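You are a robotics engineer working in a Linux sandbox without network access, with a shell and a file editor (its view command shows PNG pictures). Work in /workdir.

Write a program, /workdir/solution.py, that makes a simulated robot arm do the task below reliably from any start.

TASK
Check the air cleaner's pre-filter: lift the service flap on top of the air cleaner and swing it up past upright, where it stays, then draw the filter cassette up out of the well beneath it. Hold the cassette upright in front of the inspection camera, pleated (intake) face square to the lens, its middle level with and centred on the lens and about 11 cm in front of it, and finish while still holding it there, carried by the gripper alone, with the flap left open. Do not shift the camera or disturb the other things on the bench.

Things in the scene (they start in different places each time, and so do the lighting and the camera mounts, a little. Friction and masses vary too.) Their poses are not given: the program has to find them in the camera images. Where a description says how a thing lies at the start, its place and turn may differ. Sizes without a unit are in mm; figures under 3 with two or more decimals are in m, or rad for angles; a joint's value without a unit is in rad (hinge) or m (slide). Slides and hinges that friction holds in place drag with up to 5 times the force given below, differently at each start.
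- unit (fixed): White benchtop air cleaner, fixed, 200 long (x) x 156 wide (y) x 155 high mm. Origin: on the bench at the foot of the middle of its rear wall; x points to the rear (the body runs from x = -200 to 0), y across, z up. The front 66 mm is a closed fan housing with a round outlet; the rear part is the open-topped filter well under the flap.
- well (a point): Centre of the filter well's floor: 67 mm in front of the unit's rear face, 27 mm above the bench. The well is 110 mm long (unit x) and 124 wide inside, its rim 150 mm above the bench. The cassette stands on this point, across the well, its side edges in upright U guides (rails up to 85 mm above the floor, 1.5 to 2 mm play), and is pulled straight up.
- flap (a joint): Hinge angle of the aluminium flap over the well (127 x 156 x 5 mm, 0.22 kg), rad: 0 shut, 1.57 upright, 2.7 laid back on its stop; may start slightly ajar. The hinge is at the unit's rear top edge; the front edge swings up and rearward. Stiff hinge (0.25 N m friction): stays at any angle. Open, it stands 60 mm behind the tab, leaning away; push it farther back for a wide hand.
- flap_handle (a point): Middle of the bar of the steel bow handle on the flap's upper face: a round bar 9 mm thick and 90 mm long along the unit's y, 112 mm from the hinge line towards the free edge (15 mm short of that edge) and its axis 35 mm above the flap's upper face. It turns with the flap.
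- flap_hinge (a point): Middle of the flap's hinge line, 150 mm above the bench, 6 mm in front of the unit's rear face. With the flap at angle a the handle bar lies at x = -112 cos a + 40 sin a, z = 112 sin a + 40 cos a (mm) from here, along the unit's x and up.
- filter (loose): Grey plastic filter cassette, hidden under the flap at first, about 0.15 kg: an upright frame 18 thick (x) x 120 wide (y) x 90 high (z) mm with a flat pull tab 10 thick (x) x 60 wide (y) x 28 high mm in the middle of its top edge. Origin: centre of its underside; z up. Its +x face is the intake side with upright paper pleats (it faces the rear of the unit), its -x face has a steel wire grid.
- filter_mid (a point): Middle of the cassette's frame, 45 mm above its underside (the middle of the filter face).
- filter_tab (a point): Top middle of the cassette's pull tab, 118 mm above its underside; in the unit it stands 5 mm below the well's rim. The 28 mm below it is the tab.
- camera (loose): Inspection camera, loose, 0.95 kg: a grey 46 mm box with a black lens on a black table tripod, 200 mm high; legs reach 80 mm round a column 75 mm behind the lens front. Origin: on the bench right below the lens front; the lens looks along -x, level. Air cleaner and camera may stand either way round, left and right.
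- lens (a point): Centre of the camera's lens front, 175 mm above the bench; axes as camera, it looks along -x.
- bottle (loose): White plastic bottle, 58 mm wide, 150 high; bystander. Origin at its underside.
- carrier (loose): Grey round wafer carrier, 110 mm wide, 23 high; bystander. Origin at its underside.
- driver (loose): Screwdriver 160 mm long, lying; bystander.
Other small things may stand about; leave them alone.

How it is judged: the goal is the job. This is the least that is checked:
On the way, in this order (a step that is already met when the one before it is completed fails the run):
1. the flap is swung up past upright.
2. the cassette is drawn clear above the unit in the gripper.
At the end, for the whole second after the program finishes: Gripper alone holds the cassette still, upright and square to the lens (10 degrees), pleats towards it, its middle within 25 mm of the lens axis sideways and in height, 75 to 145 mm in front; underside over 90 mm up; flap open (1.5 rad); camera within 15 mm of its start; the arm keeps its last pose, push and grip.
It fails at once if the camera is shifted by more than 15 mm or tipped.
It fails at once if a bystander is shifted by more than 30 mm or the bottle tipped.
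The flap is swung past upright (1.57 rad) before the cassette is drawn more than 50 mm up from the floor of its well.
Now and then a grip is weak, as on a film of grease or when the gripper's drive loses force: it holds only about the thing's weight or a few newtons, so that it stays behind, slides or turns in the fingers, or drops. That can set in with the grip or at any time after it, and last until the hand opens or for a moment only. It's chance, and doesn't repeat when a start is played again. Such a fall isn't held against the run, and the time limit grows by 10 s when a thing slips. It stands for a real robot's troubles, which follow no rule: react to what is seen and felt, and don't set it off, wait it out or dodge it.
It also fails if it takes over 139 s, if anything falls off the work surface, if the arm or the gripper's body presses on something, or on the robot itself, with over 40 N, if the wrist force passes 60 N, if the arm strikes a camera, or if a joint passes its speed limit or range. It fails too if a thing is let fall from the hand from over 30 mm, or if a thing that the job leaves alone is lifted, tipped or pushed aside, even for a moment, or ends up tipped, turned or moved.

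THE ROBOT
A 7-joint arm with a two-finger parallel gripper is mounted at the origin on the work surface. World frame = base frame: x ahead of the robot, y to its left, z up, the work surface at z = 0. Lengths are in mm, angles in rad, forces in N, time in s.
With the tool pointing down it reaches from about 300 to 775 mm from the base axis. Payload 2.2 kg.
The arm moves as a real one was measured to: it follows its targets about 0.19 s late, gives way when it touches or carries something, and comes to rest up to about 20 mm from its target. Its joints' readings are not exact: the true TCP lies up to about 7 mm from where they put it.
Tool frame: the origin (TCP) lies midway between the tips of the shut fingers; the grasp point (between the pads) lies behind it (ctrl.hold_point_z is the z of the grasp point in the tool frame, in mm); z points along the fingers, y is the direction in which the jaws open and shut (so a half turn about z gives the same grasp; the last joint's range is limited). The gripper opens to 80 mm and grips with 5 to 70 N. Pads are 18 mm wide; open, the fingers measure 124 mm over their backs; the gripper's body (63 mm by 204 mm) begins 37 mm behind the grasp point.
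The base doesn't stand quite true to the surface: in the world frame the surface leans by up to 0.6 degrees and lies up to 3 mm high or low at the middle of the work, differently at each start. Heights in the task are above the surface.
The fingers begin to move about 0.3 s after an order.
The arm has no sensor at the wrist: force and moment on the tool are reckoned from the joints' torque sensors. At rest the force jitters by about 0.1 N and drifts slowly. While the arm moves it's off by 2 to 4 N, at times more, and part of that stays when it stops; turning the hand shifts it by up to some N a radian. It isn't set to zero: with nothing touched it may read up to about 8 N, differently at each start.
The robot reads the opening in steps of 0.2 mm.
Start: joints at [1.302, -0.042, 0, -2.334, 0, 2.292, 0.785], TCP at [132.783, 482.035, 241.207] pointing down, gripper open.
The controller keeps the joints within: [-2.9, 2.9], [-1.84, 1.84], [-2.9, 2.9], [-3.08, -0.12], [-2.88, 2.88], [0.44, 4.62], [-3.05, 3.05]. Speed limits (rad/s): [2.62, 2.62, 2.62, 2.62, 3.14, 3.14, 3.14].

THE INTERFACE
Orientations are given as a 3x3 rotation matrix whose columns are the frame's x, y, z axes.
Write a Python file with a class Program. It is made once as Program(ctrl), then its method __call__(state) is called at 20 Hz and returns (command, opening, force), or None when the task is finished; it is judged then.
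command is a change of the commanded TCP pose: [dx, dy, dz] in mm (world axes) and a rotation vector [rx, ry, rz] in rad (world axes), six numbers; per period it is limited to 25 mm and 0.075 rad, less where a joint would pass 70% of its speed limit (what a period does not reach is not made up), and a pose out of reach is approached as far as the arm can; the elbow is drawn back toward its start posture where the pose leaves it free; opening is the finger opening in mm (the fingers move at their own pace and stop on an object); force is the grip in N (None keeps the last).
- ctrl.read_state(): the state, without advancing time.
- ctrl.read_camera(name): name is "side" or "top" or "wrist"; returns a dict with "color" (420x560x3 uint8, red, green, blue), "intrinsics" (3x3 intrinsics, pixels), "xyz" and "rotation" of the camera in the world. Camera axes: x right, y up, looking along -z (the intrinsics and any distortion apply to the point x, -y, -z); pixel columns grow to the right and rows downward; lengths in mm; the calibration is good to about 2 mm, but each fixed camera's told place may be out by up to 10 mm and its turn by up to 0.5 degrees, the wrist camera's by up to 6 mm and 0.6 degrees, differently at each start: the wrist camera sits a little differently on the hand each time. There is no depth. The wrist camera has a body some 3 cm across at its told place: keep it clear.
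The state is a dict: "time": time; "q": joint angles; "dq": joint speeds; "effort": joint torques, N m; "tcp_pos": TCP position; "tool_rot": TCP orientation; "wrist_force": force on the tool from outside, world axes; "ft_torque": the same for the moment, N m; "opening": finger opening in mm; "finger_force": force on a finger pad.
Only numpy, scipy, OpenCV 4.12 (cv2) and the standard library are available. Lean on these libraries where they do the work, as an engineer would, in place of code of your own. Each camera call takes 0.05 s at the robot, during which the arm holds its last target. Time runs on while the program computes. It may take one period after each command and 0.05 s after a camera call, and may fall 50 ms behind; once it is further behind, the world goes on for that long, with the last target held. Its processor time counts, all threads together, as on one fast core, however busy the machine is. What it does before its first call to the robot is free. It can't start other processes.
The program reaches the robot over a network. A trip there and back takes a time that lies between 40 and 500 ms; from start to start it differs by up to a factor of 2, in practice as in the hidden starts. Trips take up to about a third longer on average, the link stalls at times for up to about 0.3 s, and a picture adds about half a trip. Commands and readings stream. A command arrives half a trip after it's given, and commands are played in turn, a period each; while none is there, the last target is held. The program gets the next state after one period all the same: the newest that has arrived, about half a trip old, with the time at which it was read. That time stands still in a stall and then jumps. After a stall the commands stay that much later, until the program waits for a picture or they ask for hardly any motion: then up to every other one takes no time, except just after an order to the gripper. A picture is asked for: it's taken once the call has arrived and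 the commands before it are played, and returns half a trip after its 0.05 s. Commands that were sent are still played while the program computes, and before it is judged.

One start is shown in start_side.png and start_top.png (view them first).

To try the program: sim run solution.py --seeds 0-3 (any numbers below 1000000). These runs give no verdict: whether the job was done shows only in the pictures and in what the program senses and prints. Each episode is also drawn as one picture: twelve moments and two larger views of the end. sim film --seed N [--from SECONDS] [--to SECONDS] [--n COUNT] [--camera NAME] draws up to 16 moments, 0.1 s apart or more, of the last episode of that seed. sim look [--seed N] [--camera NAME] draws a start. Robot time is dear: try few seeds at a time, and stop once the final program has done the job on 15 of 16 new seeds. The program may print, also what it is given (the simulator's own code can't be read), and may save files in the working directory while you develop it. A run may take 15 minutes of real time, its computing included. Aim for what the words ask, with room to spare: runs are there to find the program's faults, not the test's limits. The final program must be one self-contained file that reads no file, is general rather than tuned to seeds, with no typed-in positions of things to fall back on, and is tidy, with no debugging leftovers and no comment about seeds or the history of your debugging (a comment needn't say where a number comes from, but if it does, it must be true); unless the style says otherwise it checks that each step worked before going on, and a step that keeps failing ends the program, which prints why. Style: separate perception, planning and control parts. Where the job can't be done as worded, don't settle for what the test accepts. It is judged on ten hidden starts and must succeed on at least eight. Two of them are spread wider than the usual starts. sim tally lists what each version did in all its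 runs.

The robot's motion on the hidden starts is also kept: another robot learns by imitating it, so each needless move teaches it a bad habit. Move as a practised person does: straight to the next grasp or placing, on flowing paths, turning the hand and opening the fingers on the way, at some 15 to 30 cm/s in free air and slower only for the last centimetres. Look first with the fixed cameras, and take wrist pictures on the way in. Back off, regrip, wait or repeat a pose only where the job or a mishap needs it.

View /workdir/start_side.png

View /workdir/start_top.png

```bash
cd /workdir; ls -la; sim --help; sim run --help; sim look --help; sim film --help; nproc; python3 -V
```

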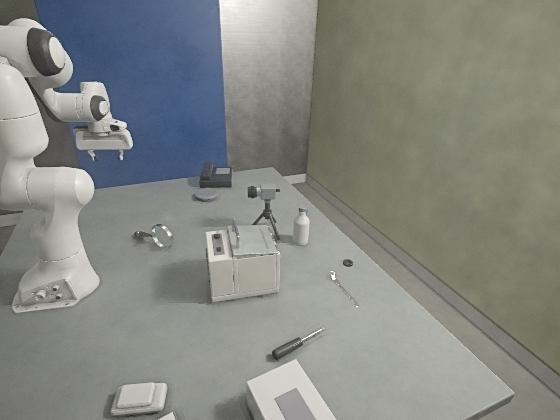

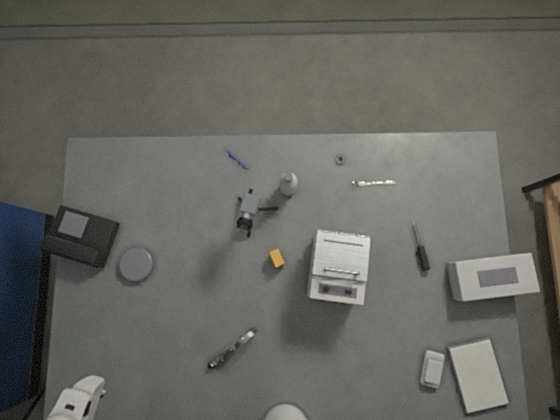

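```text
total 588
drwxr-xr-x  3 agent agent   4096 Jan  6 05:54 .
drwxr-xr-x 23 root  root    4096 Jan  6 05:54 ..
drwxr-xr-x  2 agent agent   4096 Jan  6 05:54 pics
-rw-r--r--  1 agent agent 279785 Jan  1  1970 start_side.png
-rw-r--r--  1 agent agent 305982 Jan  1  1970 start_top.png
usage: sim [-h] {run,look,film,tally} ...

positional arguments:
  {run,look,film,tally}

options:
  -h, --help            show this help message and exit
usage: sim run [-h] [--seeds SEEDS] [--film] program

positional arguments:
  program

options:
  -h, --help     show this help message and exit
  --seeds SEEDS
  --film
usage: sim look [-h] [--seed SEED] [--camera CAMERA]

options:
  -h, --help       show this help message and exit
  --seed SEED
  --camera CAMERA
usage: sim film [-h] [--seed SEED] [--from START] [--to STOP] [--n N]
                [--camera CAMERA]

options:
  -h, --help       show this help message and exit
  --seed SEED
  --from START
  --to STOP
  --n N
  --camera CAMERA
4
Python 3.13.15
```

```bash
cd /workdir; ls pics; sim look --seed 0; sim look --seed 1 --camera wrist; sim look --seed 1 --camera top; ls -la pics . ; sim tally; python3 -c "import numpy,scipy,cv2;print(numpy.__version__,scipy.__version__,cv2.__version__)"; pip list 2>/dev/null
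```

```text
picture: /workdir/pics/look_1.png
picture: /workdir/pics/look_2.png
picture: /workdir/pics/look_3.png
.:
total 588
drwxr-xr-x  3 agent agent   4096 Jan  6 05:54 .
drwxr-xr-x 23 root  root    4096 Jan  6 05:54 ..
drwxr-xr-x  2 agent agent   4096 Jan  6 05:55 pics
-rw-r--r--  1 agent agent 279785 Jan  1  1970 start_side.png
-rw-r--r--  1 agent agent 305982 Jan  1  1970 start_top.png

pics:
total 832
drwxr-xr-x 2 agent agent   4096 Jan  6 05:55 .
drwxr-xr-x 3 agent agent   4096 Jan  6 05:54 ..
-rw-r--r-- 1 agent agent 288826 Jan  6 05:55 look_1.png
-rw-r--r-- 1 agent agent 257219 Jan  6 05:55 look_2.png
-rw-r--r-- 1 agent agent 294580 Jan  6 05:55 look_3.png
no runs yet
2.3.5 1.16.1 4.12.0
```

```bash
cd /workdir; mkdir -p dev data; cat > dev/cap.py <<'E'
import numpy as np, pickle, time, os
class Program:
    def __init__(s, ctrl):
        s.c=ctrl
    def __call__(s, st):
        d={n:s.c.read_camera(n) for n in ("side","top","wrist")}
        d['state']=st
        print(st, s.c.hold_point_z, [a for a in dir(s.c) if not a.startswith('_')])
        for n in ("side","top","wrist"): print(n,{k:v for k,v in d[n].items() if k!='color'})
        pickle.dump(d,open('/workdir/data/cap_%d.pkl'%time.time_ns(),'wb'))
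        return None
E
time sim run dev/cap.py --seeds 0-1; ls data pics
```

```text
seed 0: ran (3.57 s)
  peaks (forces smoothed over 0.04 s; joint_speed as a share of its limit): {'wrist_N': 0.05, 'joint_speed': 0.0}
  printed:
    {'time': 0.0, 'q': array([ 1.30189739e+00, -3.66150030e-02,  1.05353776e-04, -2.33380145e+00,
           -1.93193304e-07,  2.29248298e+00,  7.85405691e-01]), 'dq': array([-0.00151513, -0.00067419, -0.00104447,  0.0003012 ,  0.00084336,
            0.00282281,  0.00030943]), 'effort': array([  0.62810424, -28.78355344,   0.60210552,  21.32573828,
             0.66474179,   2.05856028,  -0.08285616]), 'tcp_pos': array([132.70737615, 481.76528824, 238.82855689]), 'tool_rot': array([[ 2.65573926e-01,  9.64089695e-01, -1.24523059e-03],
           [ 9.64079026e-01, -2.65576845e-01, -4.53562083e-03],
           [-4.70344972e-03,  4.04193903e-06, -9.99988939e-01]]), 'wrist_force': array([ 1.68826074,  1.86100068, -3.02890004]), 'ft_torque': array([ 0.24823938, -0.42397216, -0.12311994]), 'finger_force': 0.0, 'opening': 80.52199999999999} -8.8 ['Unreachable', 'hold_point_z', 'read_camera', 'read_state']
    side {'intrinsics': array([[336.35680105,   0.        , 280.36457745],
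           [  0.        , 336.35680105, 209.53104151],
           [  0.        ,   0.        ,   1.        ]]), 'xyz': array([ 257.98448107, -988.93238145,  673.77983033]), 'rotation': array([[ 0.9213822 ,  0.17407756, -0.34749365],
           [-0.38864976,  0.41839945, -0.82091002],
           [ 0.00248913,  0.89142521,  0.45316101]])}
    top {'intrinsics': array([[385.03485065,   0.        , 283.2993437 ],
           [  0.        , 385.03485065, 209.34598914],
           [  0.        ,   0.        ,   1.        ]]), 'xyz': array([ 447.28713026,  -20.44157396, 1261.24405536]), 'rotation': array([[-0.01012873,  0.98067976, -0.19535765],
           [-0.99994001, -0.0107483 , -0.00211161],
           [-0.00417057,  0.19532455,  0.98072979]])}
    wrist {'intrinsics': array([[294.67611334,   0.        , 276.73358085],
           [  0.        , 294.67611334, 209.0191572 ],
           [  0.        ,   0.        ,   1.        ]]), 'xyz': array([132.80857695, 552.4132865 , 328.51503869]), 'rotation': array([[ 0.96421595,  0.25103152,  0.08526883],
           [-0.26511591,  0.91428086,  0.30627449],
           [-0.00107511, -0.31792087,  0.94811664]])}
seed 1: ran (3.83 s)
  peaks (forces smoothed over 0.04 s; joint_speed as a share of its limit): {'wrist_N': 0.05, 'joint_speed': 0.0}
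  printed:
    {'time': 0.0, 'q': array([ 1.30190073e+00, -3.65934441e-02,  1.00624986e-04, -2.33380181e+00,
            7.57427843e-07,  2.29249363e+00,  7.85398762e-01]), 'dq': array([-1.33514748e-03, -3.81533027e-05,  1.70799647e-03,  1.30878737e-03,
            8.96647758e-04,  1.94073253e-03,  6.88921543e-04]), 'effort': array([  0.19561321, -27.88265759,   0.18449939,  22.45413189,
             0.42286322,   2.90696309,  -0.07309357]), 'tcp_pos': array([132.70797404, 481.7652883 , 238.81855497]), 'tool_rot': array([[ 2.65569175e-01,  9.64090998e-01, -1.24908757e-03],
           [ 9.64080279e-01, -2.65572113e-01, -4.54625102e-03],
           [-4.71472251e-03,  3.12344258e-06, -9.99988886e-01]]), 'wrist_force': array([-0.10518557, -2.76080272, -0.80766381]), 'ft_torque': array([-0.13059401,  0.03167614, -0.11002865]), 'finger_force': 0.0, 'opening': 80.52199999999999} -8.8 ['Unreachable', 'hold_point_z', 'read_camera', 'read_state']
    side {'intrinsics': array([[336.35680105,   0.        , 280.36457745],
           [  0.        , 336.35680105, 209.53104151],
           [  0.        ,   0.        ,   1.        ]]), 'xyz': array([ 263.28933948, -970.87405674,  695.11351813]), 'rotation': array([[ 0.91381278,  0.21855896, -0.34231298],
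           [-0.4048075 ,  0.42204433, -0.81117783],
           [-0.03281893,  0.87983553,  0.47414382]])}
    top {'intrinsics': array([[385.03485065,   0.        , 283.2993437 ],
           [  0.        , 385.03485065, 209.34598914],
           [  0.        ,   0.        ,   1.        ]]), 'xyz': array([ 4.35196863e+02, -6.38760516e-01,  1.27826471e+03]), 'rotation': array([[-0.04117125,  0.97979027, -0.1957446 ],
           [-0.99909107, -0.04253634, -0.0027733 ],
           [-0.01104351,  0.19545251,  0.98065099]])}
    wrist {'intrinsics': array([[294.67611334,   0.        , 276.73358085],
           [  0.        , 294.67611334, 209.0191572 ],
           [  0.        ,   0.        ,   1.        ]]), 'xyz': array([132.79670652, 552.41958801, 328.51226036]), 'rotation': array([[ 0.96421602,  0.25103017,  0.08527207],
           [-0.26511566,  0.9142767 ,  0.30628712],
           [-0.00107496, -0.31793391,  0.94811227]])}
2 run
data:
cap_1799214952452528955.pkl
cap_1799214952741893095.pkl

pics:
look_1.png
look_2.png
look_3.png

real	0m11.585s
user	0m0.057s
sys	0m0.030s
```

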